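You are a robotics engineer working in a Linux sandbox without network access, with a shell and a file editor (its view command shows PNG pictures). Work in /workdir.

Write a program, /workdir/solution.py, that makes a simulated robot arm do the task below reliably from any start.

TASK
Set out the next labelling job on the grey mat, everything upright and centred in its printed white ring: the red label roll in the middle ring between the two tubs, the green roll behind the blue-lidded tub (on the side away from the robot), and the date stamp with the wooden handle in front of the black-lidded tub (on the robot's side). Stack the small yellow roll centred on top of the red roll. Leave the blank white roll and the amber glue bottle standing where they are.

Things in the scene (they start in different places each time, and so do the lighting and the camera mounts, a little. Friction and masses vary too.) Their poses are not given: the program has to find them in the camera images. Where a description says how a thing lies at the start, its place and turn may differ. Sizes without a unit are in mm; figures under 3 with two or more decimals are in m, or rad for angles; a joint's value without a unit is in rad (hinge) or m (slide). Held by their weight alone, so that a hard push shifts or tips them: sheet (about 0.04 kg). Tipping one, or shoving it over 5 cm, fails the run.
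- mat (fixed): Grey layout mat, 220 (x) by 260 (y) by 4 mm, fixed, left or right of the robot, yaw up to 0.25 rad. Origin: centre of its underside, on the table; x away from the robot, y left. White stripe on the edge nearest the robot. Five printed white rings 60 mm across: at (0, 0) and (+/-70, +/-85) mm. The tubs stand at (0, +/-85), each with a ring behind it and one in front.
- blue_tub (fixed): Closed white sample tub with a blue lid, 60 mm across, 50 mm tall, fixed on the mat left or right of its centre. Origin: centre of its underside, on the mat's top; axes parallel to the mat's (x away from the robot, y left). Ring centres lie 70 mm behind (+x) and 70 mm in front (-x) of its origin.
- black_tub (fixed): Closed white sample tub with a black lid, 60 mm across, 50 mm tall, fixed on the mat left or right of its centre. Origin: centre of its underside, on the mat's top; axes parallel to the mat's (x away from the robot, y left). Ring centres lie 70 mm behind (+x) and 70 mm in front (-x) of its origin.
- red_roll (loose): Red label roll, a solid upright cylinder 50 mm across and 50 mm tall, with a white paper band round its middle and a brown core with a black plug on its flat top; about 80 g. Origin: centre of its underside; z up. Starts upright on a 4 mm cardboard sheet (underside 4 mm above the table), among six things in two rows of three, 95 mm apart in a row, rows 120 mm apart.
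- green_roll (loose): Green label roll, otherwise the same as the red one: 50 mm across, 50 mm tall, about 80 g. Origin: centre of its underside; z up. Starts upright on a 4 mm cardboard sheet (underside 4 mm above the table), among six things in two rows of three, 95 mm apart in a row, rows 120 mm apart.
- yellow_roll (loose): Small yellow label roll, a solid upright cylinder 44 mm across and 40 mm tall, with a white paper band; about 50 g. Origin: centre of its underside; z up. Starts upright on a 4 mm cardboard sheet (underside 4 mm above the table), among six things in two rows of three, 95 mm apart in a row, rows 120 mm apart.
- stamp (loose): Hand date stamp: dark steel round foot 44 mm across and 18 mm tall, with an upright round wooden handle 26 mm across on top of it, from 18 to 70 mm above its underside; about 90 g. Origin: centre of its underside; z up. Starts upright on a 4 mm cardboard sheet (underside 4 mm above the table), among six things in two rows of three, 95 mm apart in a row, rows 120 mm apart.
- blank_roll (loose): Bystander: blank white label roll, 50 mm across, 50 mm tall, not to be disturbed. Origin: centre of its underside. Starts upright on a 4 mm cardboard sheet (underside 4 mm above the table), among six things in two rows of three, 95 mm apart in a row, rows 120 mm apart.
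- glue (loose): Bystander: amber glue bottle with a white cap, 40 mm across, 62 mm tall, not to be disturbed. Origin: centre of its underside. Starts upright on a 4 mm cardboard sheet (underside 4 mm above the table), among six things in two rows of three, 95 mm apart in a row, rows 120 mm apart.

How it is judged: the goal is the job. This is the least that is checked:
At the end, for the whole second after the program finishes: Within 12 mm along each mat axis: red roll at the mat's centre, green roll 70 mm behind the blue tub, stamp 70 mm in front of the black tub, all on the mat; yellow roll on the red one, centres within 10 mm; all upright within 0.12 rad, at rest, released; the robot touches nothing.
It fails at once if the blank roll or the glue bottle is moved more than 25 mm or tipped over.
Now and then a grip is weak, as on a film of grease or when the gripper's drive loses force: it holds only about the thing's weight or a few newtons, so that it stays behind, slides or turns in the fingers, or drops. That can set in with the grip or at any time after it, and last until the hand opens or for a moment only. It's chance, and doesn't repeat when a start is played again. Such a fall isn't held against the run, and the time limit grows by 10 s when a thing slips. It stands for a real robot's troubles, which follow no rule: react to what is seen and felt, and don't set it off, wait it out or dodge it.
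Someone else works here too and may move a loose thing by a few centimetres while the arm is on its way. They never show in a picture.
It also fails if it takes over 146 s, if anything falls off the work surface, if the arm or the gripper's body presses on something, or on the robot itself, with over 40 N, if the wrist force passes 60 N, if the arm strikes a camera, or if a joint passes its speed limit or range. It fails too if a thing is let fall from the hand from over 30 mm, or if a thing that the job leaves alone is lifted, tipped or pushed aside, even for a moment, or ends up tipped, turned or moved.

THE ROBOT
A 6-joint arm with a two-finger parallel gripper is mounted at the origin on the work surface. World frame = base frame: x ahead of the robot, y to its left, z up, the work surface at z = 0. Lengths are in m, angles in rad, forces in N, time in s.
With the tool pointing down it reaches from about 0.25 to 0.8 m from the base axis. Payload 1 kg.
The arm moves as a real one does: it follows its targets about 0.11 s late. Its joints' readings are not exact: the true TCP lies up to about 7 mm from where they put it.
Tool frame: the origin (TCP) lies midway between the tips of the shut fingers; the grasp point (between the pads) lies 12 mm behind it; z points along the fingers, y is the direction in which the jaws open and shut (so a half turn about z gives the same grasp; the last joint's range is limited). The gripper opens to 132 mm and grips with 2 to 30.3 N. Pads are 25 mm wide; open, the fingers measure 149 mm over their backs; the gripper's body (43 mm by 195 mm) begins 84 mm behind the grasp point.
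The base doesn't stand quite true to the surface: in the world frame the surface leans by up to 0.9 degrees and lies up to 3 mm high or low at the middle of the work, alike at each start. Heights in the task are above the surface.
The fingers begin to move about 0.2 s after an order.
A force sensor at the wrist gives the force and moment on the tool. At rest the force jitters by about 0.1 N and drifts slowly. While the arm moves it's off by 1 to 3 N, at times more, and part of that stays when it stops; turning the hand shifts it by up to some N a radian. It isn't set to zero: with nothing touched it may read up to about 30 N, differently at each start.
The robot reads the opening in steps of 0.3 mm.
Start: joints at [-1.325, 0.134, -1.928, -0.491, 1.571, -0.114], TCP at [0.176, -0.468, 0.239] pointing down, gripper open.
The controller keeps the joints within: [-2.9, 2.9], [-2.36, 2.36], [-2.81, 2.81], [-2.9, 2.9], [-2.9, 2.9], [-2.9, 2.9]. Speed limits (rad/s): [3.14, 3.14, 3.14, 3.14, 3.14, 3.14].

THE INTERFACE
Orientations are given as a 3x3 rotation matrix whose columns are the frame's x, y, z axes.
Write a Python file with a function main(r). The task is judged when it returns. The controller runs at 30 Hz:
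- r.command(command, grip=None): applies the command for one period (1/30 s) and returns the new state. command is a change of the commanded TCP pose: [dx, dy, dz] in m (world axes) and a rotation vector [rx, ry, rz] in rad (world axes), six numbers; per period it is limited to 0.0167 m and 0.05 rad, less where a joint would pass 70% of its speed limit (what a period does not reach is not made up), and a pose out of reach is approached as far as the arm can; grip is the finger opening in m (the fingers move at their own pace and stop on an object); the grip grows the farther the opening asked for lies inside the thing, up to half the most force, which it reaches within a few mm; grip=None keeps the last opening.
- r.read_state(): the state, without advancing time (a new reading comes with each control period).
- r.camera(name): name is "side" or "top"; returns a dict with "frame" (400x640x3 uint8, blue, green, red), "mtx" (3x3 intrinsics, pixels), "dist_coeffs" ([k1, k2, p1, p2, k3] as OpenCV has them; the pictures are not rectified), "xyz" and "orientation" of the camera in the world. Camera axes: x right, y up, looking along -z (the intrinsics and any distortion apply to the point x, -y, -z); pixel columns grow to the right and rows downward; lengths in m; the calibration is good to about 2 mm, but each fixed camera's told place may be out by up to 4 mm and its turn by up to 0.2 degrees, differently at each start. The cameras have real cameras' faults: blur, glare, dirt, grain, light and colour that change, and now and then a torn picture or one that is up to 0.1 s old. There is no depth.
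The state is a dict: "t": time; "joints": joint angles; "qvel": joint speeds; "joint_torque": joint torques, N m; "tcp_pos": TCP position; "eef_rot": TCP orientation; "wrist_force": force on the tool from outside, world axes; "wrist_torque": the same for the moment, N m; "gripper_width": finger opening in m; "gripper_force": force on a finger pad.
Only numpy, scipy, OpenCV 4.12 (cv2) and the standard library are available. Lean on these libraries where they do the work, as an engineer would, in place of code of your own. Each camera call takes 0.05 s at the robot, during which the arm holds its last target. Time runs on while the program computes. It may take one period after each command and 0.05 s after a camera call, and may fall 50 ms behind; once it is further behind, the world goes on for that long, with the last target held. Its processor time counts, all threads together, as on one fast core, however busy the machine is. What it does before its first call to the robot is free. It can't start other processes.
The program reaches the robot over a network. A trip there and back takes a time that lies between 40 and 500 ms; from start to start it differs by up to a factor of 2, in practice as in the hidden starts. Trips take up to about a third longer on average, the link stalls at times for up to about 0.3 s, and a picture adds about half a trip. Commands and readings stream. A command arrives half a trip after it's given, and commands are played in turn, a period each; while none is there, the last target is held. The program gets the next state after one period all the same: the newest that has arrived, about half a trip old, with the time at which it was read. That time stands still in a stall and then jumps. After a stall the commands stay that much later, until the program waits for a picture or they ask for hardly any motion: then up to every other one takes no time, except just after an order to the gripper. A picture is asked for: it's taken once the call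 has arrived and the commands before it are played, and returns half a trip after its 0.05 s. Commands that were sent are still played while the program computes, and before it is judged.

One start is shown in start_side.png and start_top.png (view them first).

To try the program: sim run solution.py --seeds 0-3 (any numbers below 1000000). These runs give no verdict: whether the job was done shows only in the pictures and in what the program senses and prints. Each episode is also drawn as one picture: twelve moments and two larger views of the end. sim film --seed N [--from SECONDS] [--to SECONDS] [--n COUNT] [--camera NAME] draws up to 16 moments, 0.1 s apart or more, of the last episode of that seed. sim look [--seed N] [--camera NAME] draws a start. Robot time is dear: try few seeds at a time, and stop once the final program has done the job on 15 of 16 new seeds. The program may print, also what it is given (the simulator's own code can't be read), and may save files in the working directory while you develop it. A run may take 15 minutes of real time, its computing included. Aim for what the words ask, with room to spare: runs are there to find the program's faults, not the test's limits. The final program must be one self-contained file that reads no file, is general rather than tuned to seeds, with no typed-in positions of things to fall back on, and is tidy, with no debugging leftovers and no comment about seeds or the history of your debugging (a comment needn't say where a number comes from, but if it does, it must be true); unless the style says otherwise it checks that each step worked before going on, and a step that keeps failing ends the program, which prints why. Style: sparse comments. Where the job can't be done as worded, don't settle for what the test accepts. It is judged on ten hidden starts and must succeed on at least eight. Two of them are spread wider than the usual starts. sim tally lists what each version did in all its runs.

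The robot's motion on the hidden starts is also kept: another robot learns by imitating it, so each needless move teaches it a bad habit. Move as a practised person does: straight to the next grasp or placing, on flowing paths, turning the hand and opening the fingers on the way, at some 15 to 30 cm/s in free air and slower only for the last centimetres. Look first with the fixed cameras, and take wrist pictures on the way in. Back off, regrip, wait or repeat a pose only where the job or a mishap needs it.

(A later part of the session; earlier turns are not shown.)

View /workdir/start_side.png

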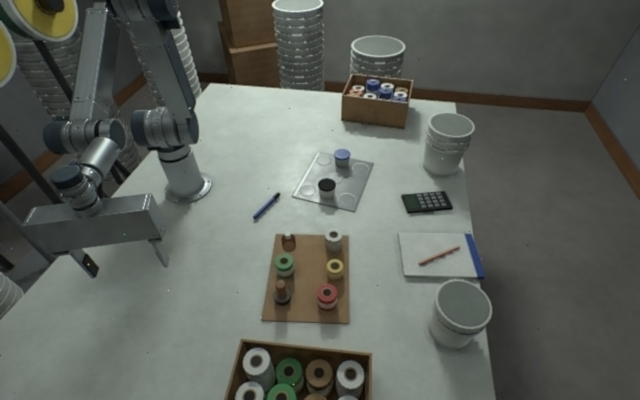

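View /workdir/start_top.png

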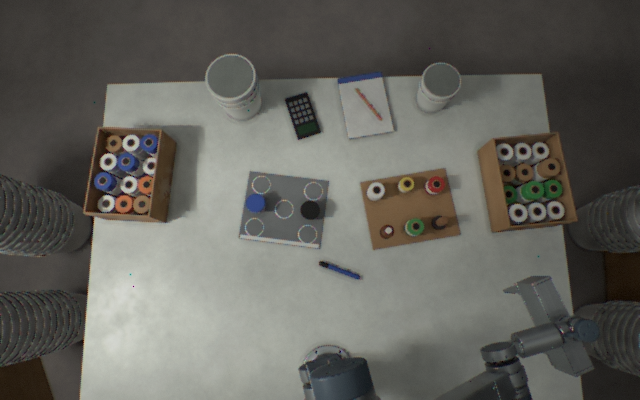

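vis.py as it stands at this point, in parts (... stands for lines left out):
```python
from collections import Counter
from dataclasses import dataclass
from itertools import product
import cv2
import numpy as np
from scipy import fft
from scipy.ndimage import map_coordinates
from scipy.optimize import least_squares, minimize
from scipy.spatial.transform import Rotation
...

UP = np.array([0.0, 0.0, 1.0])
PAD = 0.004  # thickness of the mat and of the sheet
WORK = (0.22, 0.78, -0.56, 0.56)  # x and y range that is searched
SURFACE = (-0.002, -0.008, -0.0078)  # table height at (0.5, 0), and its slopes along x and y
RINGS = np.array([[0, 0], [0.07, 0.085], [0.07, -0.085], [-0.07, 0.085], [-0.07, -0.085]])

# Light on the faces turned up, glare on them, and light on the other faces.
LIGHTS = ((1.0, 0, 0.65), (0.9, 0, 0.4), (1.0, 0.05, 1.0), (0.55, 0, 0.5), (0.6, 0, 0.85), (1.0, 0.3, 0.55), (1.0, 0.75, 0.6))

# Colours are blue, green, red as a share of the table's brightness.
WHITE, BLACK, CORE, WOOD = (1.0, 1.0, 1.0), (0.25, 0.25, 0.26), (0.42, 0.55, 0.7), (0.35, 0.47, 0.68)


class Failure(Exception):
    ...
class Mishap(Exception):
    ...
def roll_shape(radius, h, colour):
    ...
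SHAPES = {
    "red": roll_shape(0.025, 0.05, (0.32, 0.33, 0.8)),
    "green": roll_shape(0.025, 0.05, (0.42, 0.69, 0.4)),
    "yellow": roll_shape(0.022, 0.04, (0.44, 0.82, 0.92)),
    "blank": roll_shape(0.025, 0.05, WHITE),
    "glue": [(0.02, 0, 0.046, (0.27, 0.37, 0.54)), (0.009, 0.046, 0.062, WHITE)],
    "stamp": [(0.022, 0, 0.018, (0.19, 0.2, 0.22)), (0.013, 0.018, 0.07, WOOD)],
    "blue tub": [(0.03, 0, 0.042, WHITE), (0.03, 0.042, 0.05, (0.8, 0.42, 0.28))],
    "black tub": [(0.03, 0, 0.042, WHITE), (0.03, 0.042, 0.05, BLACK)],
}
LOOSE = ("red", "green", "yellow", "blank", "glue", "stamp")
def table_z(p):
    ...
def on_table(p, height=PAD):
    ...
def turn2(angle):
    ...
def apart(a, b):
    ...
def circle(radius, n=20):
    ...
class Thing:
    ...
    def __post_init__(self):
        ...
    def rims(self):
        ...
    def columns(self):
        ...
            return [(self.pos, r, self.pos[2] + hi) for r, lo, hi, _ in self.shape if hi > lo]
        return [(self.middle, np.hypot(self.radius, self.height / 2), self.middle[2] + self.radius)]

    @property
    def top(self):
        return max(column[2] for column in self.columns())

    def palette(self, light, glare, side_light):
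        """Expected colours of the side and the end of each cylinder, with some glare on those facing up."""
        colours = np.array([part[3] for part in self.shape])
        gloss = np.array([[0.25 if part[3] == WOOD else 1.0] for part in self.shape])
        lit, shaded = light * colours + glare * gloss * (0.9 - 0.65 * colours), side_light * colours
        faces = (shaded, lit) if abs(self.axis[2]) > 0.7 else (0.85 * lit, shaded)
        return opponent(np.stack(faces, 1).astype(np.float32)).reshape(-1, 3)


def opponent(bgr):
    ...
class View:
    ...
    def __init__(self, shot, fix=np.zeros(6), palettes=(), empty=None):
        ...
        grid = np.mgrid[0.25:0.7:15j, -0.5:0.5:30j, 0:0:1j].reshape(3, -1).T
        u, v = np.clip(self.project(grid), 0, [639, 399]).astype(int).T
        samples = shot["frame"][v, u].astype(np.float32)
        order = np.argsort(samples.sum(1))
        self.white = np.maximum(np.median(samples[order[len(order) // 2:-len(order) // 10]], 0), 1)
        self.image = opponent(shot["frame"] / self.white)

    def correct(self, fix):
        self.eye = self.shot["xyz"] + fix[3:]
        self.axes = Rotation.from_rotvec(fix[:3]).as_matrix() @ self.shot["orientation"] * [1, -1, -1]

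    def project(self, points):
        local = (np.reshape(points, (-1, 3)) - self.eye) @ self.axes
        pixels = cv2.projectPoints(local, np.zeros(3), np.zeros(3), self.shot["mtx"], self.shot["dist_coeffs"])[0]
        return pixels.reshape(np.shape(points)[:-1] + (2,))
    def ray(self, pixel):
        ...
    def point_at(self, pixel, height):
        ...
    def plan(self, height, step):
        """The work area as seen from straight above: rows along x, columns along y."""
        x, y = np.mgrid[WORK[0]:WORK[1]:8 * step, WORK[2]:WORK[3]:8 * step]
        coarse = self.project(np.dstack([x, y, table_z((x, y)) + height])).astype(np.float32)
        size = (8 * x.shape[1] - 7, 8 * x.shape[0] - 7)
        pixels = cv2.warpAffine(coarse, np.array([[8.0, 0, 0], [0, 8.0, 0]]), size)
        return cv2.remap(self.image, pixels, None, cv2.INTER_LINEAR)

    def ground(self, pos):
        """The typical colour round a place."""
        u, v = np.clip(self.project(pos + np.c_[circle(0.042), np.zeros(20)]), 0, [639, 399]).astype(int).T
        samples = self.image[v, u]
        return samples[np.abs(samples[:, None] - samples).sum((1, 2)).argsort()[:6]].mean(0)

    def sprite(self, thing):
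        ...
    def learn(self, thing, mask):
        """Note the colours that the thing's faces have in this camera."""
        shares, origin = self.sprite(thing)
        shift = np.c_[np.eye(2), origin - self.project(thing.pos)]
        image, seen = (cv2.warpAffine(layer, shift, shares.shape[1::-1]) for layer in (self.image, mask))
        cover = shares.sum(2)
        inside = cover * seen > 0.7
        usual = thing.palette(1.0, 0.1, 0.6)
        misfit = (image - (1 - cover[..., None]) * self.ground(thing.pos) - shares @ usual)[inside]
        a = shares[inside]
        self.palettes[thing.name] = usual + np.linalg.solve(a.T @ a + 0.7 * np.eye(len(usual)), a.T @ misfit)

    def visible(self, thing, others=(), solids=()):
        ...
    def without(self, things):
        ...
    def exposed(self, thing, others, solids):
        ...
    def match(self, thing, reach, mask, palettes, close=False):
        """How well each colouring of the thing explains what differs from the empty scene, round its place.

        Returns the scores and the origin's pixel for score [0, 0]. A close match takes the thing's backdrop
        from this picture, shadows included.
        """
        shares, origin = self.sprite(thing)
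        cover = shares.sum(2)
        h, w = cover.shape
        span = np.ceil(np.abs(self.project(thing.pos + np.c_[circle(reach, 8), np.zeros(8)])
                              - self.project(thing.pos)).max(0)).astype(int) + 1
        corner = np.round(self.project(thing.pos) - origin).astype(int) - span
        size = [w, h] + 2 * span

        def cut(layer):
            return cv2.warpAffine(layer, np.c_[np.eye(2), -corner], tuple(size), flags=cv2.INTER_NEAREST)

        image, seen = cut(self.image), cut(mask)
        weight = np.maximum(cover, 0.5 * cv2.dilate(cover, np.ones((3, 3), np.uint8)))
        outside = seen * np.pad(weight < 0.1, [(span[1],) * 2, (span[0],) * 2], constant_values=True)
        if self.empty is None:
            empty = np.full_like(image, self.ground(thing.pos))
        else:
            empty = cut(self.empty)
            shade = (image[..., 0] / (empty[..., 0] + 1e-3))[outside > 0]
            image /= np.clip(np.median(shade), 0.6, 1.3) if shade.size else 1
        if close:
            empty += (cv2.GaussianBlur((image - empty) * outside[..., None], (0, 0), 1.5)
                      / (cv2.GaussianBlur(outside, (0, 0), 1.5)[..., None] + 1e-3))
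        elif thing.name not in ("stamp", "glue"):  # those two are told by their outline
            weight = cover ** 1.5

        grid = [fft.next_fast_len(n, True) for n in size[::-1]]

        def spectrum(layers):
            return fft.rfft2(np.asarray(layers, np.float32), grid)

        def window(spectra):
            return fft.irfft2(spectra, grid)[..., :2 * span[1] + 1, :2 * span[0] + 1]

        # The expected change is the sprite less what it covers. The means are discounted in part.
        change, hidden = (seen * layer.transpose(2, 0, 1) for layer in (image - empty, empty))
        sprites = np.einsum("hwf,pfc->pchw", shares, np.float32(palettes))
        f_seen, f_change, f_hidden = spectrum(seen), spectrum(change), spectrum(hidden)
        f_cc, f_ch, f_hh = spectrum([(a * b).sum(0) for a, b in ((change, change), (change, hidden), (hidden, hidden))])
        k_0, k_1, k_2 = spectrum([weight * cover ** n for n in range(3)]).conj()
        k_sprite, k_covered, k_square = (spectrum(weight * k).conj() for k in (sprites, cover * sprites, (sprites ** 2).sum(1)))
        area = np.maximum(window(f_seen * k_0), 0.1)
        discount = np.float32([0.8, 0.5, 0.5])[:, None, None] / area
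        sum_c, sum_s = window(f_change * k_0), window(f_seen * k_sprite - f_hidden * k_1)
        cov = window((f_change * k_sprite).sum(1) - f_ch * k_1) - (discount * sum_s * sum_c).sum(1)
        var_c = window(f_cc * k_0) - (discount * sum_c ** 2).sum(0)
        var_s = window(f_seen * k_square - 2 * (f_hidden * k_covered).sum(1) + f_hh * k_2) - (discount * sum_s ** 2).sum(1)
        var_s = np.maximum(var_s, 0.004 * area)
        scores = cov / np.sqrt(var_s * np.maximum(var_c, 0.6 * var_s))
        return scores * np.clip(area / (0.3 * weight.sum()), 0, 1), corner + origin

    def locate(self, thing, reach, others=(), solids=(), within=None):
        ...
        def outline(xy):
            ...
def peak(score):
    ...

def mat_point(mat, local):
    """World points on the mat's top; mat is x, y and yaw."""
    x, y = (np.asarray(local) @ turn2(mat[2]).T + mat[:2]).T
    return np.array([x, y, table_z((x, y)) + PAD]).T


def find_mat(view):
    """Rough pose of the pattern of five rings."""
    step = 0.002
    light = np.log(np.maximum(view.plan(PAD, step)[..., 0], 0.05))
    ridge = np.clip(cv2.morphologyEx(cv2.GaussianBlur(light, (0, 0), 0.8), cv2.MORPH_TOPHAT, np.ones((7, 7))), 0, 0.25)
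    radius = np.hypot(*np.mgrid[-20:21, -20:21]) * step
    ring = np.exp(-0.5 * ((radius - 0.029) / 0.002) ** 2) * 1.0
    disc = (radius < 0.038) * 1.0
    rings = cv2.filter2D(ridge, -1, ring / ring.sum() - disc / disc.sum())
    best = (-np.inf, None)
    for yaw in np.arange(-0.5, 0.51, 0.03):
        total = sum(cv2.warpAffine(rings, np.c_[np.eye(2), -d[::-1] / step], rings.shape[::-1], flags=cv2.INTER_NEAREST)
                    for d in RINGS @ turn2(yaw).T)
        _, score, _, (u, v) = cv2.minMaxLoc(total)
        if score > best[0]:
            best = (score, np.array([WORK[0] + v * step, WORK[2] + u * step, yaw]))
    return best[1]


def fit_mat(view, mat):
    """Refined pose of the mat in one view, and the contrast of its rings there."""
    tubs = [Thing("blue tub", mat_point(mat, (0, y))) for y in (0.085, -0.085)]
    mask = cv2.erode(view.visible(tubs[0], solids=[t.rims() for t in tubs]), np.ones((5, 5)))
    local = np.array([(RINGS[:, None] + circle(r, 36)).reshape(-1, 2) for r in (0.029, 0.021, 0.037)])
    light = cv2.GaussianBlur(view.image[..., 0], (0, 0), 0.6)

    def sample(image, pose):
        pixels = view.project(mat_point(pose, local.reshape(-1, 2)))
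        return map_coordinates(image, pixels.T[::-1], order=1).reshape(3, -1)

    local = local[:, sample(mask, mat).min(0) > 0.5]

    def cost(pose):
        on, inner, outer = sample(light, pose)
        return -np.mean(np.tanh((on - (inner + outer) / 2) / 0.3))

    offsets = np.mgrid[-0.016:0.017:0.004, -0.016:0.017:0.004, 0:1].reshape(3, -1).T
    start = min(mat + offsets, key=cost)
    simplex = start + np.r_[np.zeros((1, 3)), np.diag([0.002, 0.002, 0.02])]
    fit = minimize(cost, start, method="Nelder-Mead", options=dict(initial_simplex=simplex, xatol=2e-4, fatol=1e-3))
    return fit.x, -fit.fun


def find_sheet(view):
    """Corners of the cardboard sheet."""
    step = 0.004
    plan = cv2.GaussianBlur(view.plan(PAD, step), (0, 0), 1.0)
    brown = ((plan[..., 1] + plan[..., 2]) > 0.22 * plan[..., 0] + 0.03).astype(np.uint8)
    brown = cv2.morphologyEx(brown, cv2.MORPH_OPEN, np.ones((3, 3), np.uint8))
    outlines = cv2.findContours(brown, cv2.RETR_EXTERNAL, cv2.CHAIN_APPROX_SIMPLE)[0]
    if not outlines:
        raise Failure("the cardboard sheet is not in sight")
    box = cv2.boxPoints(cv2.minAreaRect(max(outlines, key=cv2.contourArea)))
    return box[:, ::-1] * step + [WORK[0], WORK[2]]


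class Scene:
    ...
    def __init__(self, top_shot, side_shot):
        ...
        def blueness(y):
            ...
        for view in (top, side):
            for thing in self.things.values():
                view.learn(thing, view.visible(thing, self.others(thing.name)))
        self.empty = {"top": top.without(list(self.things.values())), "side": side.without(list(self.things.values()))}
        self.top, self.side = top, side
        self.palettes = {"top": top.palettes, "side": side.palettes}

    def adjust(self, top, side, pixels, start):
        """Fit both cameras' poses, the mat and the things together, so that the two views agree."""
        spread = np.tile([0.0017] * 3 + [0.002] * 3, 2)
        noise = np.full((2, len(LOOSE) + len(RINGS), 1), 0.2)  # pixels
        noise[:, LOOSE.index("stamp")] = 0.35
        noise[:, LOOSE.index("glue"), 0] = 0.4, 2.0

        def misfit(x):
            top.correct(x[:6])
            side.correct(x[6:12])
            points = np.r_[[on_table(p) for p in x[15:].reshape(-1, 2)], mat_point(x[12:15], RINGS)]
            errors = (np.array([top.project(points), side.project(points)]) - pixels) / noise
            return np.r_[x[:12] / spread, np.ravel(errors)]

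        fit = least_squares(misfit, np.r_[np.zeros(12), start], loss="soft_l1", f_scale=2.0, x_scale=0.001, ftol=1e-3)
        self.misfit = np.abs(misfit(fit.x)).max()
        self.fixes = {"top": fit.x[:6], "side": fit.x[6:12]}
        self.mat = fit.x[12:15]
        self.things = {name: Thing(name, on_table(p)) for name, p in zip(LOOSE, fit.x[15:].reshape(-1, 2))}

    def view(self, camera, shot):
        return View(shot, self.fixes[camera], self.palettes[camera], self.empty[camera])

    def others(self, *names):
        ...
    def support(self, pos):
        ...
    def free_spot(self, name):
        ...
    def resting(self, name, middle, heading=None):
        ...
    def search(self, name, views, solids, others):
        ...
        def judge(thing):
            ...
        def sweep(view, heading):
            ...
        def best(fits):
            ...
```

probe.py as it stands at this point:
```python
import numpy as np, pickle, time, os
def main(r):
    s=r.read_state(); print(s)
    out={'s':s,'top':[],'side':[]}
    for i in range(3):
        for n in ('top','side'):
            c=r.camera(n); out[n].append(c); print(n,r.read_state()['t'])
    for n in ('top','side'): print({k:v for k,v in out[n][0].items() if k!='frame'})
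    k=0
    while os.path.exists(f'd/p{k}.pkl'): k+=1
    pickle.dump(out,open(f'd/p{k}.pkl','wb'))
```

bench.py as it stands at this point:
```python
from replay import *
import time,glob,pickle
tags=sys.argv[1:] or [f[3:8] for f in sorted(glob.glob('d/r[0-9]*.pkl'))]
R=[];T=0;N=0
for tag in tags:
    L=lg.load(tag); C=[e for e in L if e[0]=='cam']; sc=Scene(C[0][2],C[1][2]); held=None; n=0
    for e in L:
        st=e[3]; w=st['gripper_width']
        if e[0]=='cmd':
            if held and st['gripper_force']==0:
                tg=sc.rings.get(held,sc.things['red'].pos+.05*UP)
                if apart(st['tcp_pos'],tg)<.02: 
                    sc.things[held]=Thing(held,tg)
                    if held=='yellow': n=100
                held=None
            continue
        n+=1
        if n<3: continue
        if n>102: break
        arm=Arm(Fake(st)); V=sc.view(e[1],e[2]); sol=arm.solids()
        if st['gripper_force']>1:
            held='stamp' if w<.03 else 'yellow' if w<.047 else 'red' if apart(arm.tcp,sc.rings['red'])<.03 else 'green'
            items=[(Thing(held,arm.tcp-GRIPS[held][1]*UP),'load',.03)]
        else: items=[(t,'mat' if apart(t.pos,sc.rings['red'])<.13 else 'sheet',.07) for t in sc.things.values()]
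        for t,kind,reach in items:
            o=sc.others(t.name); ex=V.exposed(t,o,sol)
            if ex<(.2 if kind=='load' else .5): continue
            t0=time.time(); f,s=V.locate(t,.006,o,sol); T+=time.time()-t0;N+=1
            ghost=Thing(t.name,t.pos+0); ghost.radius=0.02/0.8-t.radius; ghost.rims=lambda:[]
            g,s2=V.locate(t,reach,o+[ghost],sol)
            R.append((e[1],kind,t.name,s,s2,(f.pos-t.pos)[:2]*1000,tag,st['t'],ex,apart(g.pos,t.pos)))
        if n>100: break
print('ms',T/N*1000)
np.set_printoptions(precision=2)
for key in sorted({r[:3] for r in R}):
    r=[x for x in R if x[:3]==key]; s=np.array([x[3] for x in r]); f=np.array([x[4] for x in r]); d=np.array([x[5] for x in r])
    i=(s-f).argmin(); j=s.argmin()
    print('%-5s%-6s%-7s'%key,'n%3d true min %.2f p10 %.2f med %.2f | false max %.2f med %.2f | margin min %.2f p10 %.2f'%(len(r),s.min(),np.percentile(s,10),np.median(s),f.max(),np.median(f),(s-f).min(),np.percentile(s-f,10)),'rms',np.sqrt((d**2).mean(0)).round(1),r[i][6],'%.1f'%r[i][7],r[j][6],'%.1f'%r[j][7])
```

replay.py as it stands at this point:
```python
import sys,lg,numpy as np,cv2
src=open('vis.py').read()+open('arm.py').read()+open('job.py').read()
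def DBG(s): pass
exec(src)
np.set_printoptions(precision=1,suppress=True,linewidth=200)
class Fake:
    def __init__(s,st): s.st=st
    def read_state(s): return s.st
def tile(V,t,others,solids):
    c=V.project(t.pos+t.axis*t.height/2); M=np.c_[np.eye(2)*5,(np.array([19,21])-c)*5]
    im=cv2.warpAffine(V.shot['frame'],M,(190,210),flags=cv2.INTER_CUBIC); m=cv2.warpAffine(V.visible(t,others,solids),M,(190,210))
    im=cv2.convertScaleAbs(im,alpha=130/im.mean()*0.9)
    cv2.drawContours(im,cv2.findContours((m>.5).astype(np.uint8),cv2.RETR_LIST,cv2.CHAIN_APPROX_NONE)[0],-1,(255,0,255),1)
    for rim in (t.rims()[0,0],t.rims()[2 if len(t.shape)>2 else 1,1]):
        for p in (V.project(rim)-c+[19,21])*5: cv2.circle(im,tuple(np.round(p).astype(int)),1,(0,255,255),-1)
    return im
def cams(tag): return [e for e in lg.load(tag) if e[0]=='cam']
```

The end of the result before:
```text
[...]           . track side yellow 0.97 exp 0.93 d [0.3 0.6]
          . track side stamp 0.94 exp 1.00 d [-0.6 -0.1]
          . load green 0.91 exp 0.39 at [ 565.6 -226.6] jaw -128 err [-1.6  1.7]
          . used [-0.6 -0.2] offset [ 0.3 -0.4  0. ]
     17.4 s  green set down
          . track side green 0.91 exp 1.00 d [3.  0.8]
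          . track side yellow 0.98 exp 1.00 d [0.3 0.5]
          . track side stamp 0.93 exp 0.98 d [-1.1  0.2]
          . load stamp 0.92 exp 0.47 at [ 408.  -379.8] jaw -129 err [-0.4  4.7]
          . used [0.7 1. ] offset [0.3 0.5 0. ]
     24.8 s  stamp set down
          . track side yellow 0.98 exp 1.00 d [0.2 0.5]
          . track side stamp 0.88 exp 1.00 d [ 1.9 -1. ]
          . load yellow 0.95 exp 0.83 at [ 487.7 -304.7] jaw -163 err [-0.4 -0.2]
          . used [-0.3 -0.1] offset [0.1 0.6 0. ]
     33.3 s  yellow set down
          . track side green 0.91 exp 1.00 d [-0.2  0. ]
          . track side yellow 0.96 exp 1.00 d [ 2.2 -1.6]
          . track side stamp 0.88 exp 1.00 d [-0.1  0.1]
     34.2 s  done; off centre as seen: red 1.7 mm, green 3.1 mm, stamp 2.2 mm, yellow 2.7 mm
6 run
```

```bash
cd /workdir; cat > t6.py <<'E'
from replay import *
C=cams('98853'); im=C[0][2]['frame'].copy(); T=View(C[0][2]); b=find_sheet(T); print(b, fit_mat(T,find_mat(T)))
cv2.polylines(im,[T.project(np.c_[b,np.zeros(4)]).astype(np.int32)],True,(255,0,255))
C2=cams('61352'); C3=cams('24248')
cv2.imwrite('d/z2.png',cv2.resize(np.vstack([np.hstack([im,C[1][2]['frame']]),np.hstack([C2[1][2]['frame'],C2[2][2]['frame']])]),None,fx=1.4,fy=1.4))
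lg.plot('24248',3,14)
E
python3 t6.py
```

View /workdir/d/z2.png

View /workdir/d/z.png

```text
[[ 0.6 -0.4]
 [ 0.4 -0.3]
 [ 0.5 -0.1]
 [ 0.7 -0.1]] (array([ 0.5,  0.3, -0.2]), np.float64(0.3831152319908142))
```

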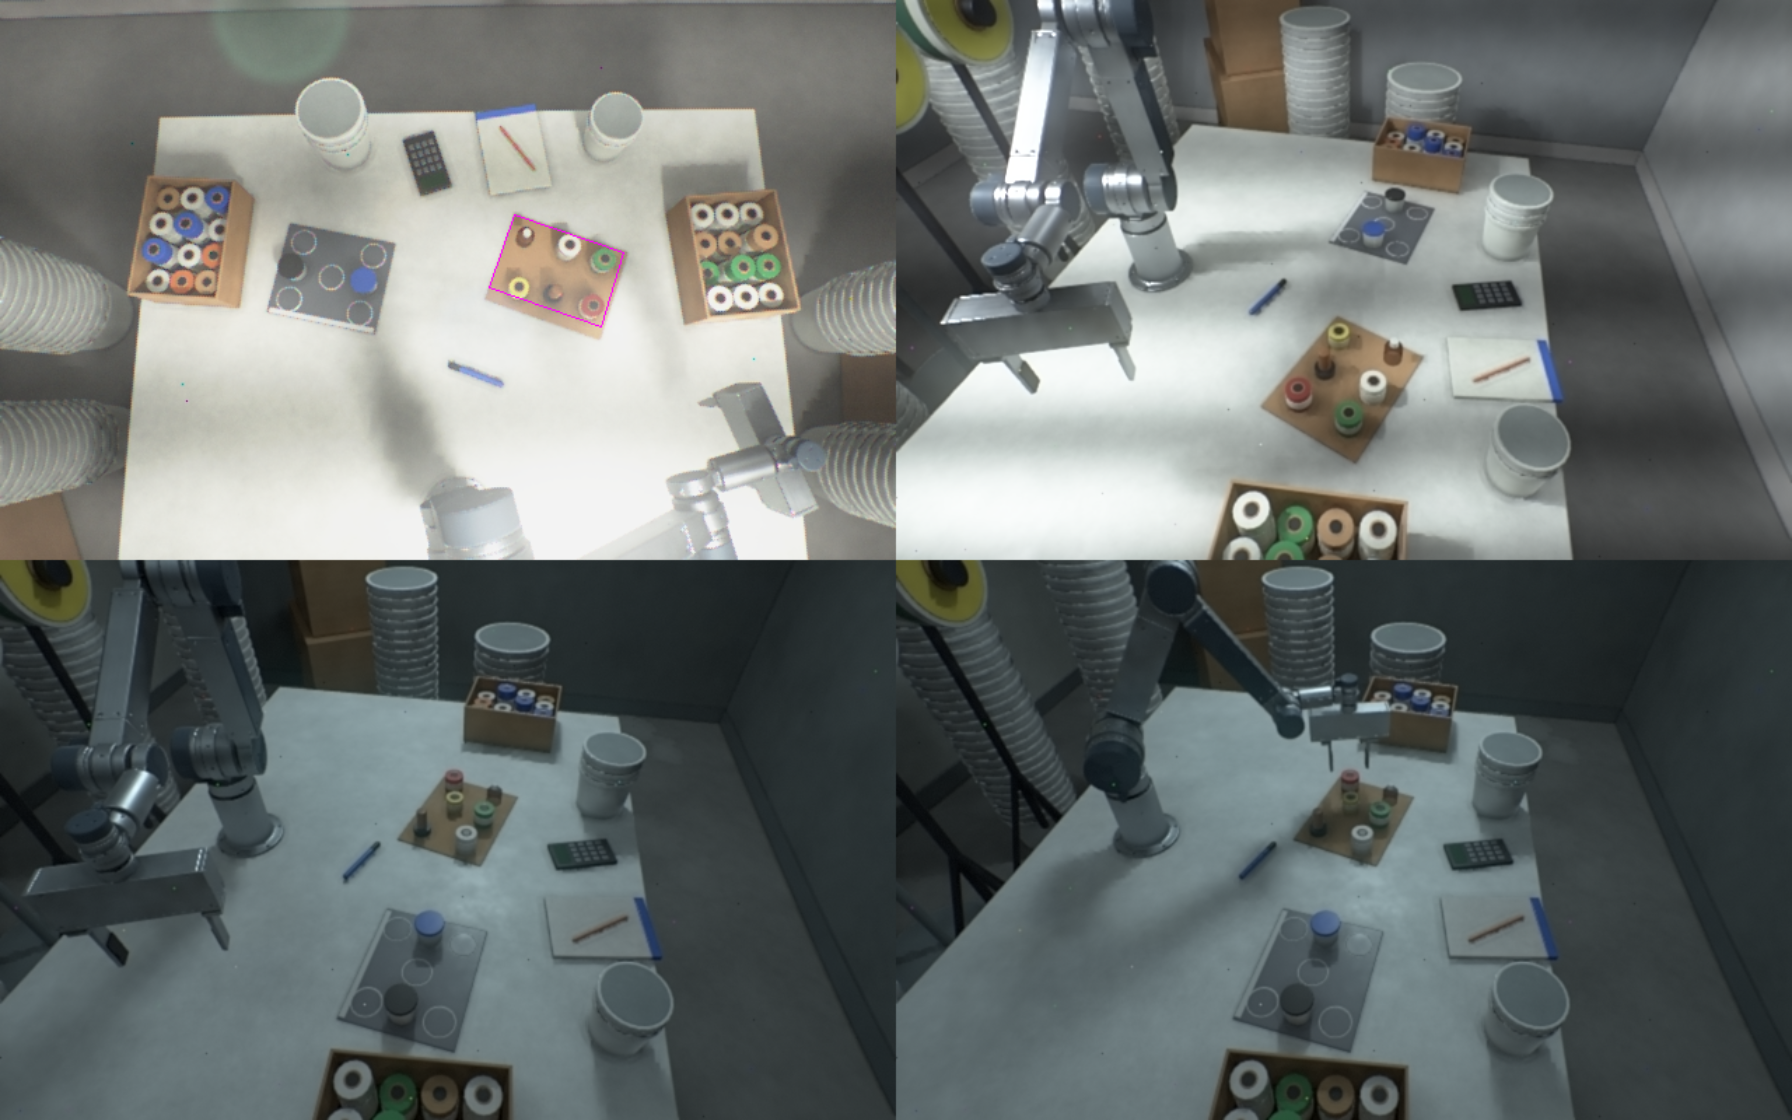

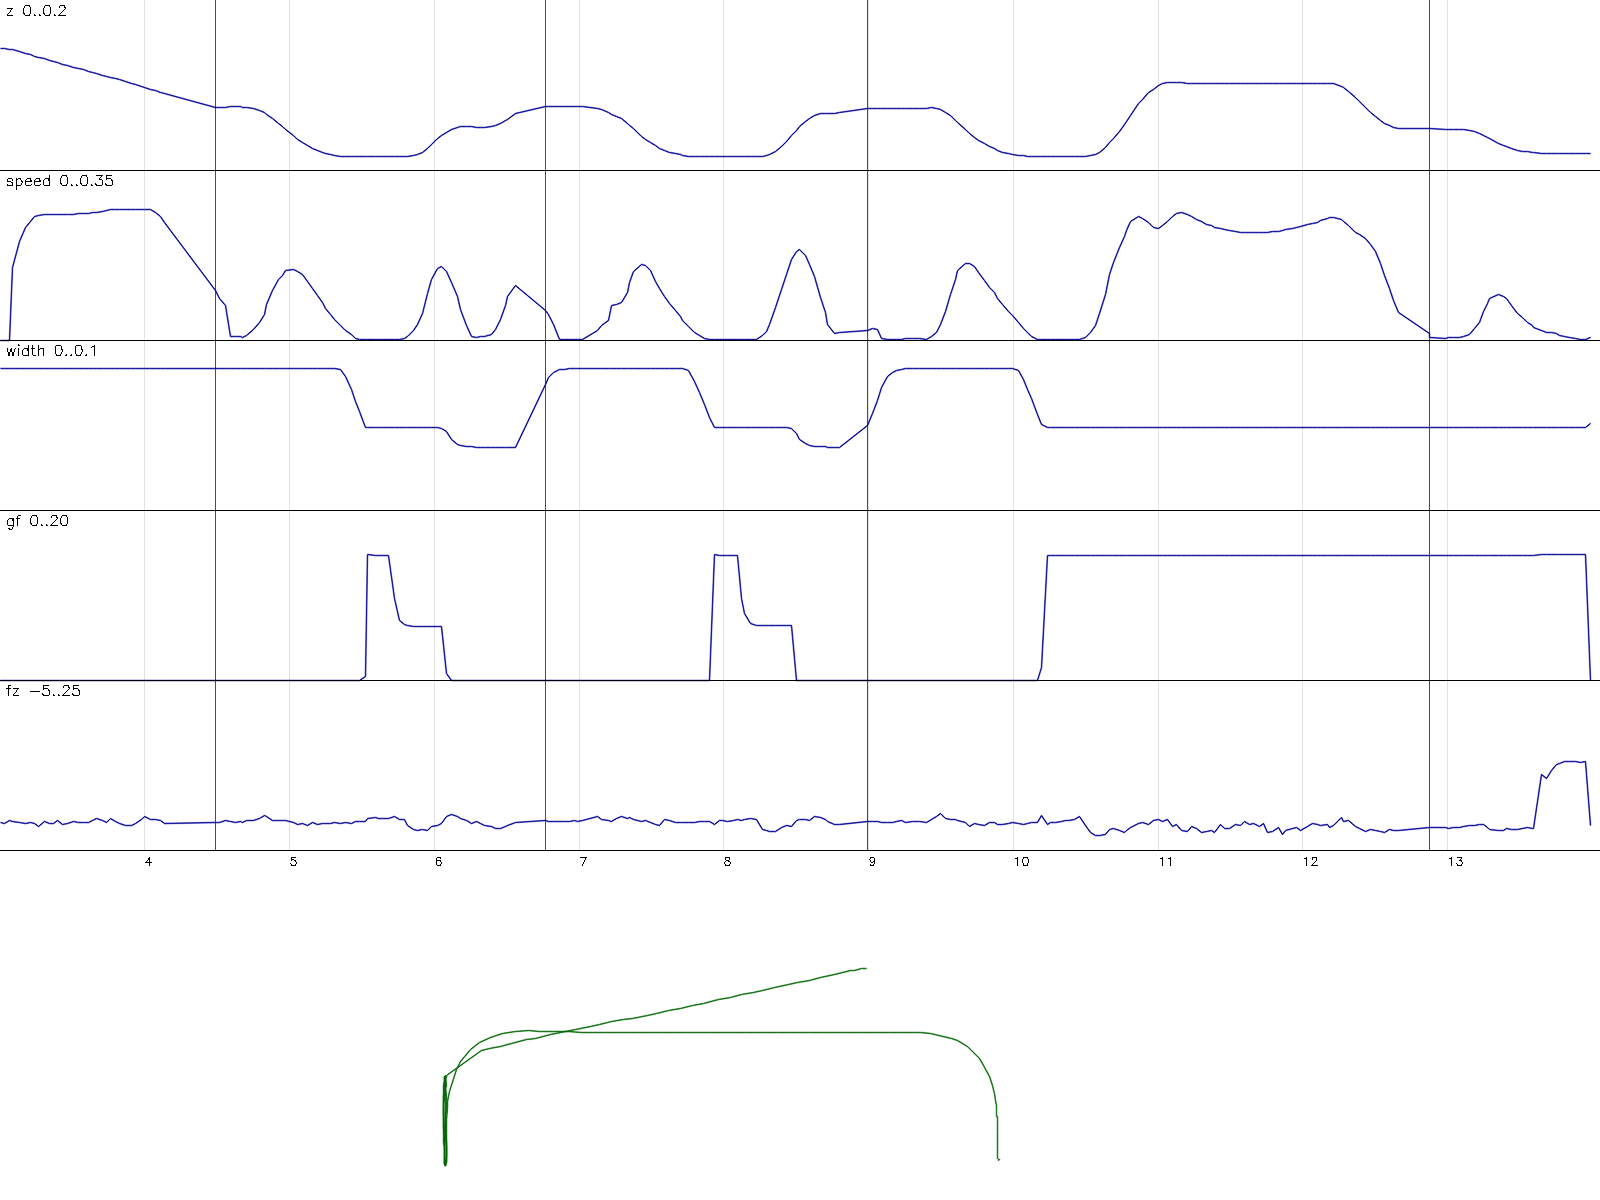

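```bash
cd /workdir; python3 - <<'E'
s=open('vis.py').read()
s=s.replace("""# Light on the faces turned up, glare on them, and light on the other faces.
LIGHTS = ((1.0, 0, 0.65), (0.9, 0, 0.4), (1.0, 0.05, 1.0), (0.55, 0, 0.5), (0.6, 0, 0.85), (1.0, 0.3, 0.55), (1.0, 0.75, 0.6))""",
"""# Light on the faces turned up, glare on them, light on the other faces, and haze in the lens.
LIGHTS = ((1.0, 0, 0.65, 0), (0.9, 0, 0.4, 0), (1.0, 0.05, 1.0, 0), (0.55, 0, 0.5, 0), (0.6, 0, 0.85, 0),
          (1.0, 0.3, 0.55, 0), (1.0, 0.75, 0.6, 0), (1.0, 0, 0.65, 0.3), (1.0, 0, 0.65, 0.55))""")
s=s.replace("def palette(self, light, glare, side_light):","def palette(self, light, glare, side_light, haze):").replace("thing.palette(1.0, 0.1, 0.6)","thing.palette(1.0, 0.1, 0.6, 0)")
s=s.replace("opponent(np.stack(faces, 1).astype(np.float32))","opponent(np.float32(np.stack(faces, 1) * (1 - haze) + haze))").replace(", with some glare on those facing up.",".")
s=s.replace("var_s = np.maximum(var_s, 0.004 * area)","var_s = np.maximum(var_s, 0.002 * area)")
s=s.replace("RINGS =","SHEET = (0.216, 0.276)\nRINGS =")
a=s.index("    def plan("); b=s.index("    def ground(")
s=s[:a]+'''    def plan(self, layer, step, corner=(0, 0)):
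        """A layer of the picture mapped onto the work area: rows along x, columns along y."""
        x, y = np.mgrid[WORK[0]:WORK[1]:8 * step, WORK[2]:WORK[3]:8 * step]
        coarse = np.float32(self.project(np.dstack([x, y, table_z((x, y)) + PAD])) - corner)
        pixels = cv2.warpAffine(coarse, 8 * np.eye(2, 3), (8 * x.shape[1] - 7, 8 * x.shape[0] - 7))
        return cv2.remap(layer, pixels, None, cv2.INTER_LINEAR)

'''+s[b:]
a=s.index("def find_mat("); b=s.index("def fit_mat(")
s=s[:a]+'''def best_pose(response, step, yaws):
    """The x, y and yaw at which a plan of responses, made for each yaw, is highest."""
    peaks = [(cv2.minMaxLoc(response(yaw)), yaw) for yaw in yaws]
    (_, _, _, (u, v)), yaw = max(peaks, key=lambda found: found[0][1])
    return np.array([WORK[0] + v * step, WORK[2] + u * step, yaw])


def find_mat(views):
    """Rough pose of the pattern of five rings."""
    step = 0.002
    radius = np.hypot(*np.mgrid[-20:21, -20:21]) * step
    ring, disc = np.exp(-0.5 * ((radius - 0.029) / 0.002) ** 2), radius < 0.038
    rings = 0
    for view in views:
        light = cv2.GaussianBlur(view.plan(view.image[..., 0], step), (0, 0), 0.8)
        ridge = np.clip(cv2.morphologyEx(light, cv2.MORPH_TOPHAT, np.ones((7, 7))), 0, 0.1)
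        rings = rings + cv2.dilate(cv2.filter2D(ridge, -1, ring / ring.sum() - disc / disc.sum()), np.ones((3, 3)))

    def response(yaw):
        return sum(cv2.warpAffine(rings, np.c_[np.eye(2), -d[::-1] / step], rings.shape[::-1], flags=cv2.INTER_NEAREST)
                   for d in RINGS @ turn2(yaw).T)

    return best_pose(response, step, np.arange(-0.51, 0.52, 0.03))


'''+s[b:]
a=s.index("def find_sheet("); b=s.index("    def adjust(")
s=s[:a]+'''def find_sheet(views):
    """Corners of the cardboard sheet."""
    step = 0.005
    brown = sum(np.clip(view.plan(view.image[..., 1] + view.image[..., 2], step), 0, 0.2) for view in views)
    offsets = np.mgrid[-42:43, -42:43].transpose(1, 2, 0) * step

    def response(yaw):
        beyond = (np.abs(offsets @ turn2(yaw)) - np.array(SHEET) / 2).max(2)
        return cv2.filter2D(brown, -1, (beyond < 0) * 2.0 - (beyond < 0.025), borderType=cv2.BORDER_CONSTANT)

    pose = best_pose(response, step, np.arange(-0.9, 0.91, 0.05))
    return pose[:2] + (np.array([[-0.5, -0.5], [0.5, -0.5], [0.5, 0.5], [-0.5, 0.5]]) * SHEET) @ turn2(pose[2]).T


def find_things(views, sheet):
    """Rough places of the six things on the sheet, where both views suggest them."""
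    step = 0.002
    things, allowed = [], None
    for name in LOOSE:
        thing = Thing(name, on_table(sheet.mean(0)))
        total = 0
        for view in views:
            palettes = [thing.palette(*light) for light in LIGHTS]
            scores, origin = view.match(thing, 0.19, view.visible(thing), palettes)
            total = total + cv2.dilate(view.plan(np.float32(scores.max(0)), step, origin), np.ones((3, 3)))
        if allowed is None:
            allowed = np.zeros(total.shape, np.uint8)
            cv2.fillConvexPoly(allowed, np.int32((sheet - [WORK[0], WORK[2]])[:, ::-1] / step), 1)
        _, score, _, (u, v) = cv2.minMaxLoc(cv2.GaussianBlur(total, (0, 0), 1.0), allowed)
        if score < 0.5 * len(views):
            raise Mishap(f"{name} is not in sight")
        cv2.circle(allowed, (u, v), round(0.045 / step), 0, -1)
        things.append(Thing(name, on_table([WORK[0] + v * step, WORK[2] + u * step])))
    return things


class Scene:
    """What is known about the mat and the things, from a picture of each fixed camera."""

    def __init__(self, top_shot, side_shot):
        self.top, self.side = views = View(top_shot), View(side_shot)
        rough = find_mat(views)
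        mats, contrasts = zip(*(fit_mat(view, rough) for view in views))
        if max(contrasts) < 0.1:
            raise Mishap("the mat's rings are not in sight")
        if min(contrasts) > 0.06:
            for view, mat in zip(views, mats):
                view.correct(np.r_[0, 0, 0, (np.mean(mats, 0) - mat)[:2], 0])
            mats = [np.r_[np.mean(mats, 0)[:2], mat[2]] for mat in mats]
        self.sheet = find_sheet(views)
        guesses = find_things(views, self.sheet)
        pixels, noise = [], []
        for view, mat, contrast in zip(views, mats, contrasts):
            things, scores = zip(*(view.locate(g, 0.006, [o for o in guesses if o is not g]) for g in guesses))
            pixels.append(view.project(np.r_[[thing.pos for thing in things], mat_point(mat, RINGS)]))
            noise.append(np.r_[0.2 + 6 * np.maximum(0.75 - np.array(scores), 0), [0.2 if contrast > 0.06 else 4.0] * 5])
        noise = np.array(noise)
        noise[:, LOOSE.index("stamp")] += 0.15
        noise[:, LOOSE.index("glue")] += 0.2, 1.8
        self.adjust(np.array(pixels), noise[..., None], np.r_[mats[0], np.ravel([g.pos[:2] for g in guesses])])

        def blueness(view, y):
            u, v = view.project(mat_point(self.mat, (0, y) + circle(0.015)) + 0.05 * UP).round().astype(int).T
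            return -np.median(view.image[v, u, 1:].sum(1))

        blue = max((0.085, -0.085), key=lambda y: sum(blueness(view, y) for view in views))
        self.tubs = [Thing("blue tub", mat_point(self.mat, (0, blue))), Thing("black tub", mat_point(self.mat, (0, -blue)))]
        self.rings = {name: mat_point(self.mat, local)
                      for name, local in (("red", (0, 0)), ("green", (0.07, blue)), ("stamp", (-0.07, -blue)))}
        for view in views:
            for thing in self.things.values():
                view.learn(thing, view.visible(thing, self.others(thing.name)))
            view.empty = view.without(list(self.things.values()))

'''+s[b:]
s=s.replace("    def adjust(self, top, side, pixels, start):","    def adjust(self, pixels, noise, start):")
a=s.index("        noise = np.full((2"); b=s.index("\n        def misfit")
s=s[:a]+"        top, side = self.top, self.side\n"+s[b:]
s=s.replace("""        self.fixes = {"top": fit.x[:6], "side": fit.x[6:12]}\n""","")
s=s.replace("""        return View(shot, self.fixes[camera], self.palettes[camera], self.empty[camera])""","""        first = self.top if camera == "top" else self.side
        return View(shot, first.fix, first.palettes, first.empty)""")
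s=s.replace("    def correct(self, fix):\n","    def correct(self, fix):\n        self.fix = fix.copy()\n")
open('vis.py','w').write(s)
E
cat > t7.py <<'E'
from replay import *
import glob,pickle,time,copy
rng=np.random.default_rng(0)
sets=[(f'p{k}',)+tuple(pickle.load(open(f'd/p{k}.pkl','rb'))[c][0] for c in('top','side')) for k in range(10)]
for f in sorted(glob.glob('d/r[0-9]*.pkl')):
    C=cams(f[3:8]); sets.append((f[3:8],C[0][2],C[1][2]))
seen=set()
def haze(shot,c,amp):
    s=dict(shot); y,x=np.mgrid[:400,:640]; f=shot['frame'].astype(np.float32); w=np.percentile(f,80)
    v=amp*w*np.exp(-((x-c[0])**2+(y-c[1])**2)/2/130**2); g=min(1,235/(w*(1+amp*.8)))
    s['frame']=np.clip((f+v[...,None])*g+rng.normal(0,3,f.shape),0,255).astype(np.uint8); return s
for n,T,S in sets:
    key=round(T['xyz'][0],6)
    if key in seen: continue
    seen.add(key); t0=time.time()
    try: sc=Scene(T,S)
    except Mishap as e: print(n,'FAIL',e); continue
    line=f'{n} {time.time()-t0:.2f}s mis {sc.misfit:.1f} |'
    for which in(0,1,0,1,2):
        c=[V.project(on_table(sc.sheet.mean(0) if rng.random()<.7 else sc.mat[:2]))+rng.normal(0,30,2) for V in(sc.top,sc.side)]; amp=rng.uniform(.6,1.5)
        try:
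            s2=Scene(haze(T,c[0],amp) if which!=1 else T,haze(S,c[1],amp) if which!=0 else S)
            line+=' %d a%.1f m%.0f %.0f/%.0f |'%(which,amp,s2.misfit,1000*max(apart(sc.things[k].pos,s2.things[k].pos) for k in LOOSE),1000*max(apart(sc.rings[k],s2.rings[k]) for k in sc.rings))
        except Mishap as e: line+=f' {which} a{amp:.1f} {e} |'
    print(line)
E
python3 t7.py
```

```text
p0 0.63s mis 4.5 | 0 a1.1 m4 1/0 | 1 a0.8 m4 0/0 | 0 a1.1 m4 1/0 | 1 a1.0 m1 1/0 | 2 a0.9 m1 0/0 |
p1 0.67s mis 2.6 | 0 a1.0 m3 1/0 | 1 a1.0 m1 1/0 | 0 a1.2 m3 1/0 | 1 a1.1 m1 1/0 | 2 a1.1 m1 1/1 |
p2 0.66s mis 0.9 | 0 a1.3 m1 1/0 | 1 a1.2 m1 1/0 | 0 a1.1 m1 1/0 | 1 a1.2 m1 217/0 | 2 a1.4 m1 1/0 |
p3 0.54s mis 1.3 | 0 a1.3 m1 1/0 | 1 a0.8 m1 0/0 | 0 a1.3 m2 2/0 | 1 a0.9 m1 1/0 | 2 a1.0 m1 1/0 |
p4 0.59s mis 2.2 | 0 a1.4 m2 1/0 | 1 a1.2 m2 1/0 | 0 a0.9 m2 1/0 | 1 a1.0 m2 0/0 | 2 a1.0 m2 1/0 |
p5 0.52s mis 1.7 | 0 a1.3 m1 98/0 | 1 a1.2 m2 244/1 | 0 a0.9 m1 3/0 | 1 a1.3 m1 194/1 | 2 a1.0 m2 100/1 |
p6 0.63s mis 0.9 | 0 a0.6 m1 1/1 | 1 a0.9 m1 1/0 | 0 a1.3 m1 1/1 | 1 a0.9 m1 1/0 | 2 a1.3 m1 1/1 |
p7 0.63s mis 1.9 | 0 a1.1 m2 1/0 | 1 a1.4 m1 2/0 | 0 a1.0 m2 1/0 | 1 a0.8 m2 0/0 | 2 a1.1 m1 2/0 |
p8 0.53s mis 2.5 | 0 a1.1 m3 1/0 | 1 a0.7 m0 1/0 | 0 a0.8 m1 0/0 | 1 a1.3 m0 1/0 | 2 a1.0 m1 2/0 |
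p9 0.55s mis 4.3 | 0 a0.8 m4 1/0 | 1 a0.7 m4 1/1 | 0 a1.4 m4 1/0 | 1 a0.7 m3 1/1 | 2 a0.7 m3 1/1 |
24248 0.53s mis 2.8 | 0 a1.2 m3 1/0 | 1 a1.2 m2 1/2 | 0 a0.6 m3 1/0 | 1 a0.9 m2 1/1 | 2 a0.7 m2 2/1 |
61352 0.47s mis 2.4 | 0 a0.8 m2 1/0 | 1 a0.7 m2 1/0 | 0 a0.8 m2 1/0 | 1 a1.0 m2 0/0 | 2 a1.4 m2 1/1 |
84885 0.70s mis 1.4 | 0 a0.9 m2 1/1 | 1 a1.3 m1 1/0 | 0 a0.7 m1 2/0 | 1 a1.2 m1 2/1 | 2 a0.7 m1 1/0 |
98853 0.66s mis 1.0 | 0 a0.7 m1 1/0 | 1 a1.1 m1 1/0 | 0 a0.7 m1 1/0 | 1 a1.4 m1 1/0 | 2 a0.8 m1 1/1 |
```

```bash
cd /workdir; python3 - <<'E'
s=open('vis.py').read()
a=s.index("def find_things("); b=s.index("class Scene")
s=s[:a]+'''def find_things(views, sheet):
    """Rough places of the six things on the sheet: the assignment that suits both views best."""
    step = 0.002
    maps = []
    for name in LOOSE:
        thing = Thing(name, on_table(sheet.mean(0)))
        total = 0
        for view in views:
            scores, origin = view.match(thing, 0.19, view.visible(thing), [thing.palette(*light) for light in LIGHTS])
            total = total + cv2.dilate(view.plan(np.float32(scores.max(0)), step, origin), np.ones((3, 3)))
        maps.append(cv2.GaussianBlur(total / len(views), (0, 0), 1.0))
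    on_sheet = cv2.fillConvexPoly(np.zeros_like(maps[0], np.uint8), np.int32((sheet - WORK[::2])[:, ::-1] / step), 1)
    places, scores = np.zeros((len(LOOSE), 5, 2)), np.zeros((len(LOOSE), 5))
    for i, plan in enumerate(maps):
        allowed = on_sheet.copy()
        for k in range(5):
            _, scores[i, k], _, (u, v) = cv2.minMaxLoc(plan, allowed)
            places[i, k] = WORK[0] + v * step, WORK[2] + u * step
            cv2.circle(allowed, (u, v), round(0.03 / step), 0, -1)
    rows, picks = np.arange(len(LOOSE)), np.indices((5,) * len(LOOSE)).reshape(len(LOOSE), -1).T
    first, second = np.triu_indices(len(LOOSE), 1)
    layouts = places[rows, picks]
    clashes = (np.linalg.norm(layouts[:, first] - layouts[:, second], axis=2) < 0.042).sum(1)
    best = (scores[rows, picks].sum(1) - clashes).argmax()
    DBG(f"ident {100*scores[rows, picks[best]]} {picks[best]} next {100*np.where(picks[best]==0,scores[:,1],scores[:,0])}")
    if clashes[best] or scores[rows, picks[best]].min() < 0.5:
        raise Mishap(f"{LOOSE[scores[rows, picks[best]].argmin()]} is not in sight")
    return [Thing(name, on_table(place)) for name, place in zip(LOOSE, layouts[best])]


'''+s[b:]
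s=s.replace("        self.misfit = ","        DBG(f'res {misfit(fit.x)[12:].reshape(2,11,2)[1,:6].ravel()}')\n        self.misfit = ")
open('vis.py','w').write(s)
E
sed -i 's/^def DBG(s): pass/import os\ndef DBG(s):\n    if os.environ.get("V"): print("   .",s)/' replay.py; V=1 python3 t7.py > d/t7.txt; grep -v "^   \." d/t7.txt; grep "^   \. ident" d/t7.txt | awk 'NR%6==1 || NR%6==0';  grep "^   \. res" d/t7.txt | awk 'NR%6==1'
```

```text
p0 0.55s mis 4.5 | 0 a1.1 m4 1/0 | 1 a0.8 m4 0/0 | 0 a1.1 m4 1/0 | 1 a1.0 m1 1/0 | 2 a0.9 m1 0/0 |
p1 0.59s mis 2.6 | 0 a1.0 m3 1/0 | 1 a1.0 m1 1/0 | 0 a1.2 m3 1/0 | 1 a1.1 m1 1/0 | 2 a1.1 m1 1/1 |
p2 0.61s mis 0.9 | 0 a1.3 m1 1/0 | 1 a1.2 m1 1/0 | 0 a1.1 m1 1/0 | 1 a1.2 m1 1/0 | 2 a1.4 m1 1/0 |
p3 0.56s mis 1.3 | 0 a1.3 m1 1/0 | 1 a0.8 m1 0/0 | 0 a1.3 m2 2/0 | 1 a0.9 m1 1/0 | 2 a1.0 m1 1/0 |
p4 0.53s mis 2.2 | 0 a1.4 m2 1/0 | 1 a1.2 m2 1/0 | 0 a0.9 m2 1/0 | 1 a1.0 m2 0/0 | 2 a1.0 m2 1/0 |
p5 0.55s mis 1.7 | 0 a1.3 m2 204/0 | 1 a1.2 m2 0/0 | 0 a0.9 m1 3/0 | 1 a1.3 m2 1/1 | 2 a1.0 m1 211/1 |
p6 0.67s mis 0.9 | 0 a0.6 m1 1/1 | 1 a0.9 m1 1/0 | 0 a1.3 m1 1/1 | 1 a0.9 m1 1/0 | 2 a1.3 m1 1/1 |
p7 0.57s mis 1.9 | 0 a1.1 m2 1/0 | 1 a1.4 m1 2/0 | 0 a1.0 m2 1/0 | 1 a0.8 m2 0/0 | 2 a1.1 m1 2/0 |
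p8 0.53s mis 2.5 | 0 a1.1 m3 1/0 | 1 a0.7 m0 1/0 | 0 a0.8 m1 0/0 | 1 a1.3 m0 1/0 | 2 a1.0 m1 2/0 |
p9 0.50s mis 4.3 | 0 a0.8 m4 1/0 | 1 a0.7 m4 1/1 | 0 a1.4 m4 1/0 | 1 a0.7 m3 1/1 | 2 a0.7 m3 1/1 |
24248 0.53s mis 2.8 | 0 a1.2 m3 1/0 | 1 a1.2 m2 1/2 | 0 a0.6 m3 1/0 | 1 a0.9 m2 1/1 | 2 a0.7 m2 2/1 |
61352 0.52s mis 2.4 | 0 a0.8 m2 1/0 | 1 a0.7 m2 1/0 | 0 a0.8 m2 1/0 | 1 a1.0 m2 0/0 | 2 a1.4 m2 1/1 |
84885 0.67s mis 1.4 | 0 a0.9 m2 1/1 | 1 a1.3 m1 1/0 | 0 a0.7 m1 2/0 | 1 a1.2 m1 2/1 | 2 a0.7 m1 1/0 |
98853 0.61s mis 1.0 | 0 a0.7 m1 1/0 | 1 a1.1 m1 1/0 | 0 a0.7 m1 1/0 | 1 a1.4 m1 1/0 | 2 a0.8 m1 1/1 |
   . ident [81.2 86.8 80.4 87.  83.1 74.5] [0 0 0 0 0 0] next [57.6 64.  68.6 70.8 64.5 65. ]
   . ident [77.5 84.1 62.4 80.3 78.1 72. ] [0 0 0 0 0 0] next [49.2 50.9 53.3 57.4 58.5 69.2]
   . ident [85.6 90.8 86.5 92.7 78.6 91.7] [0 0 0 0 0 0] next [62.4 72.  73.  71.4 70.4 59.1]
   . ident [63.5 75.9 59.3 78.5 70.  83.5] [0 0 0 0 0 0] next [44.5 61.8 50.8 58.8 63.6 55.5]
   . ident [70.2 87.1 86.2 89.8 86.4 86.8] [0 0 0 0 0 0] next [66.7 73.1 72.7 74.8 65.8 64.3]
   . ident [50.7 82.2 69.7 79.5 86.2 72. ] [0 0 0 0 0 0] next [31.6 42.7 45.3 47.  56.8 49.4]
   . ident [83.3 84.1 80.2 88.3 86.7 87.5] [0 0 0 0 0 0] next [58.6 64.2 68.1 71.4 71.8 65.1]
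   . ident [76.9 76.  67.6 82.5 81.6 84.1] [0 0 0 0 0 0] next [45.3 52.4 53.9 57.2 62.4 59.9]
   . ident [79.1 83.3 80.  84.8 87.1 83.3] [0 0 0 0 0 0] next [68.4 69.5 74.1 74.3 68.5 63.4]
   . ident [67.6 73.8 75.2 85.2 82.  73.1] [0 0 0 0 0 0] next [40.4 55.8 66.  65.7 58.1 52.5]
   . ident [83.8 88.8 79.4 82.4 79.1 83.3] [0 0 0 0 0 0] next [62.1 69.2 73.3 70.5 70.6 68.3]
   . ident [68.3 80.5 58.6 66.8 68.6 75.5] [0 0 1 0 0 0] next [50.  65.3 64.5 65.3 62.7 52.7]
   . ident [68.5 84.2 77.3 89.1 86.8 88.2] [0 0 0 0 0 0] next [62.8 67.7 67.6 69.8 63.2 61.9]
   . ident [70.9 72.3 71.1 80.6 80.2 79.2] [0 0 0 0 0 0] next [33.4 32.7 41.6 50.8 61.6 37.1]
   . ident [80.2 86.2 80.  88.3 79.3 85.5] [0 0 0 0 0 0] next [66.7 68.6 68.5 73.6 65.4 63.6]
   . ident [74.7 77.3 74.1 87.9 73.1 81.1] [0 0 0 0 0 0] next [42.9 61.  63.8 62.8 56.7 60.7]
   . ident [83.4 85.2 73.9 82.5 83.8 82.2] [0 0 0 0 0 0] next [63.4 71.1 68.6 74.9 68.  57. ]
   . ident [81.2 78.1 70.5 76.2 75.4 75. ] [0 0 0 0 0 0] next [48.8 56.9 59.8 54.9 58.3 48.1]
   . ident [67.5 89.6 84.4 90.7 76.3 74.4] [0 0 0 0 0 0] next [56.6 67.1 73.8 69.2 62.9 63.2]
   . ident [64.4 80.6 67.8 79.2 75.  76.1] [0 0 0 0 0 0] next [47.6 58.8 48.7 60.3 59.6 63.8]
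   . ident [81.2 88.1 71.1 87.  85.2 72.1] [0 0 0 0 0 0] next [58.6 67.5 70.  70.3 63.3 60.5]
   . ident [65.5 81.6 60.1 81.7 79.4 65. ] [0 0 1 0 0 0] next [41.9 54.6 61.4 60.2 48.3 59.2]
   . ident [71.5 89.4 84.9 89.7 79.8 83.7] [0 0 0 0 0 0] next [61.3 70.3 75.6 74.8 64.9 58.1]
   . ident [50.6 63.  58.1 71.  68.2 69.3] [0 0 0 0 0 0] next [35.1 47.7 50.7 44.4 56.3 42.5]
   . ident [83.1 82.6 83.  90.5 89.6 85.8] [0 0 0 0 0 0] next [61.6 70.  72.6 74.1 64.9 67.2]
   . ident [66.1 70.5 66.8 81.4 87.6 72.2] [0 0 0 0 0 0] next [44.8 47.8 58.  54.1 56.5 57.3]
   . ident [74.9 91.3 75.5 88.5 79.8 86.3] [0 0 0 0 0 0] next [56.6 72.  70.4 68.2 64.  69.4]
   . ident [63.2 80.9 66.6 85.7 77.2 67.8] [0 0 0 0 0 0] next [48.3 56.7 58.  55.7 61.  66.2]
   . res [ 0.1  0.6 -0.3  1.  -0.3 -0.4 -0.1  0.4  0.   0.7  0.1 -4.5]
   . res [ 0.5 -0.3 -0.2  0.2 -0.2 -0.2 -0.3 -0.8 -0.1  2.6  0.2  1. ]
   . res [ 0.4 -0.4 -0.   0.3 -0.5 -0.3 -0.1  0.1  0.1  0.2  0.4  0.4]
   . res [ 0.2 -0.   0.4  0.1 -0.1 -1.  -0.3 -1.3 -0.1  0.2  0.5 -0.5]
   . res [-0.2 -0.2 -1.2 -0.  -0.1 -0.1  0.2 -0.2 -0.1 -0.1  0.1 -0.7]
   . res [ 0.2  1.3  0.3 -0.  -0.1 -0.   0.1  0.9  0.1  0.2  0.1 -1.7]
   . res [-0.2 -0.1 -0.2  0.  -0.   0.3  0.1  0.2 -0.   0.1  0.3  0.4]
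   . res [-0.2  0.4 -0.2  0.6 -0.  -0.9 -0.2 -0.6 -0.1  1.8 -0.   1.9]
   . res [ 0.   0.3 -0.   0.7 -0.3 -0.2 -0.3  0.  -0.2  0.2  0.4 -2.5]
   . res [ 0.2  1.2  0.   0.8 -0.2 -0.3 -0.4 -0.2 -0.   0.3 -0.3 -4.3]
   . res [ 0.1  0.1  0.6  0.   0.7  0.5 -0.5  0.6  0.   0.   0.5 -0.2]
   . res [ 0.2 -0.4 -0.1  0.2 -0.5 -0.1 -0.1  0.6 -0.   1.4  0.2 -2.4]
   . res [-0.1  0.3  0.   0.3 -0.3 -0.9 -0.1 -0.1 -0.1  0.   0.1 -0.4]
   . res [ 0.1  0.3 -0.   0.1 -0.3 -0.5  0.  -0.7  0.1  0.1 -0.8  0.1]
```

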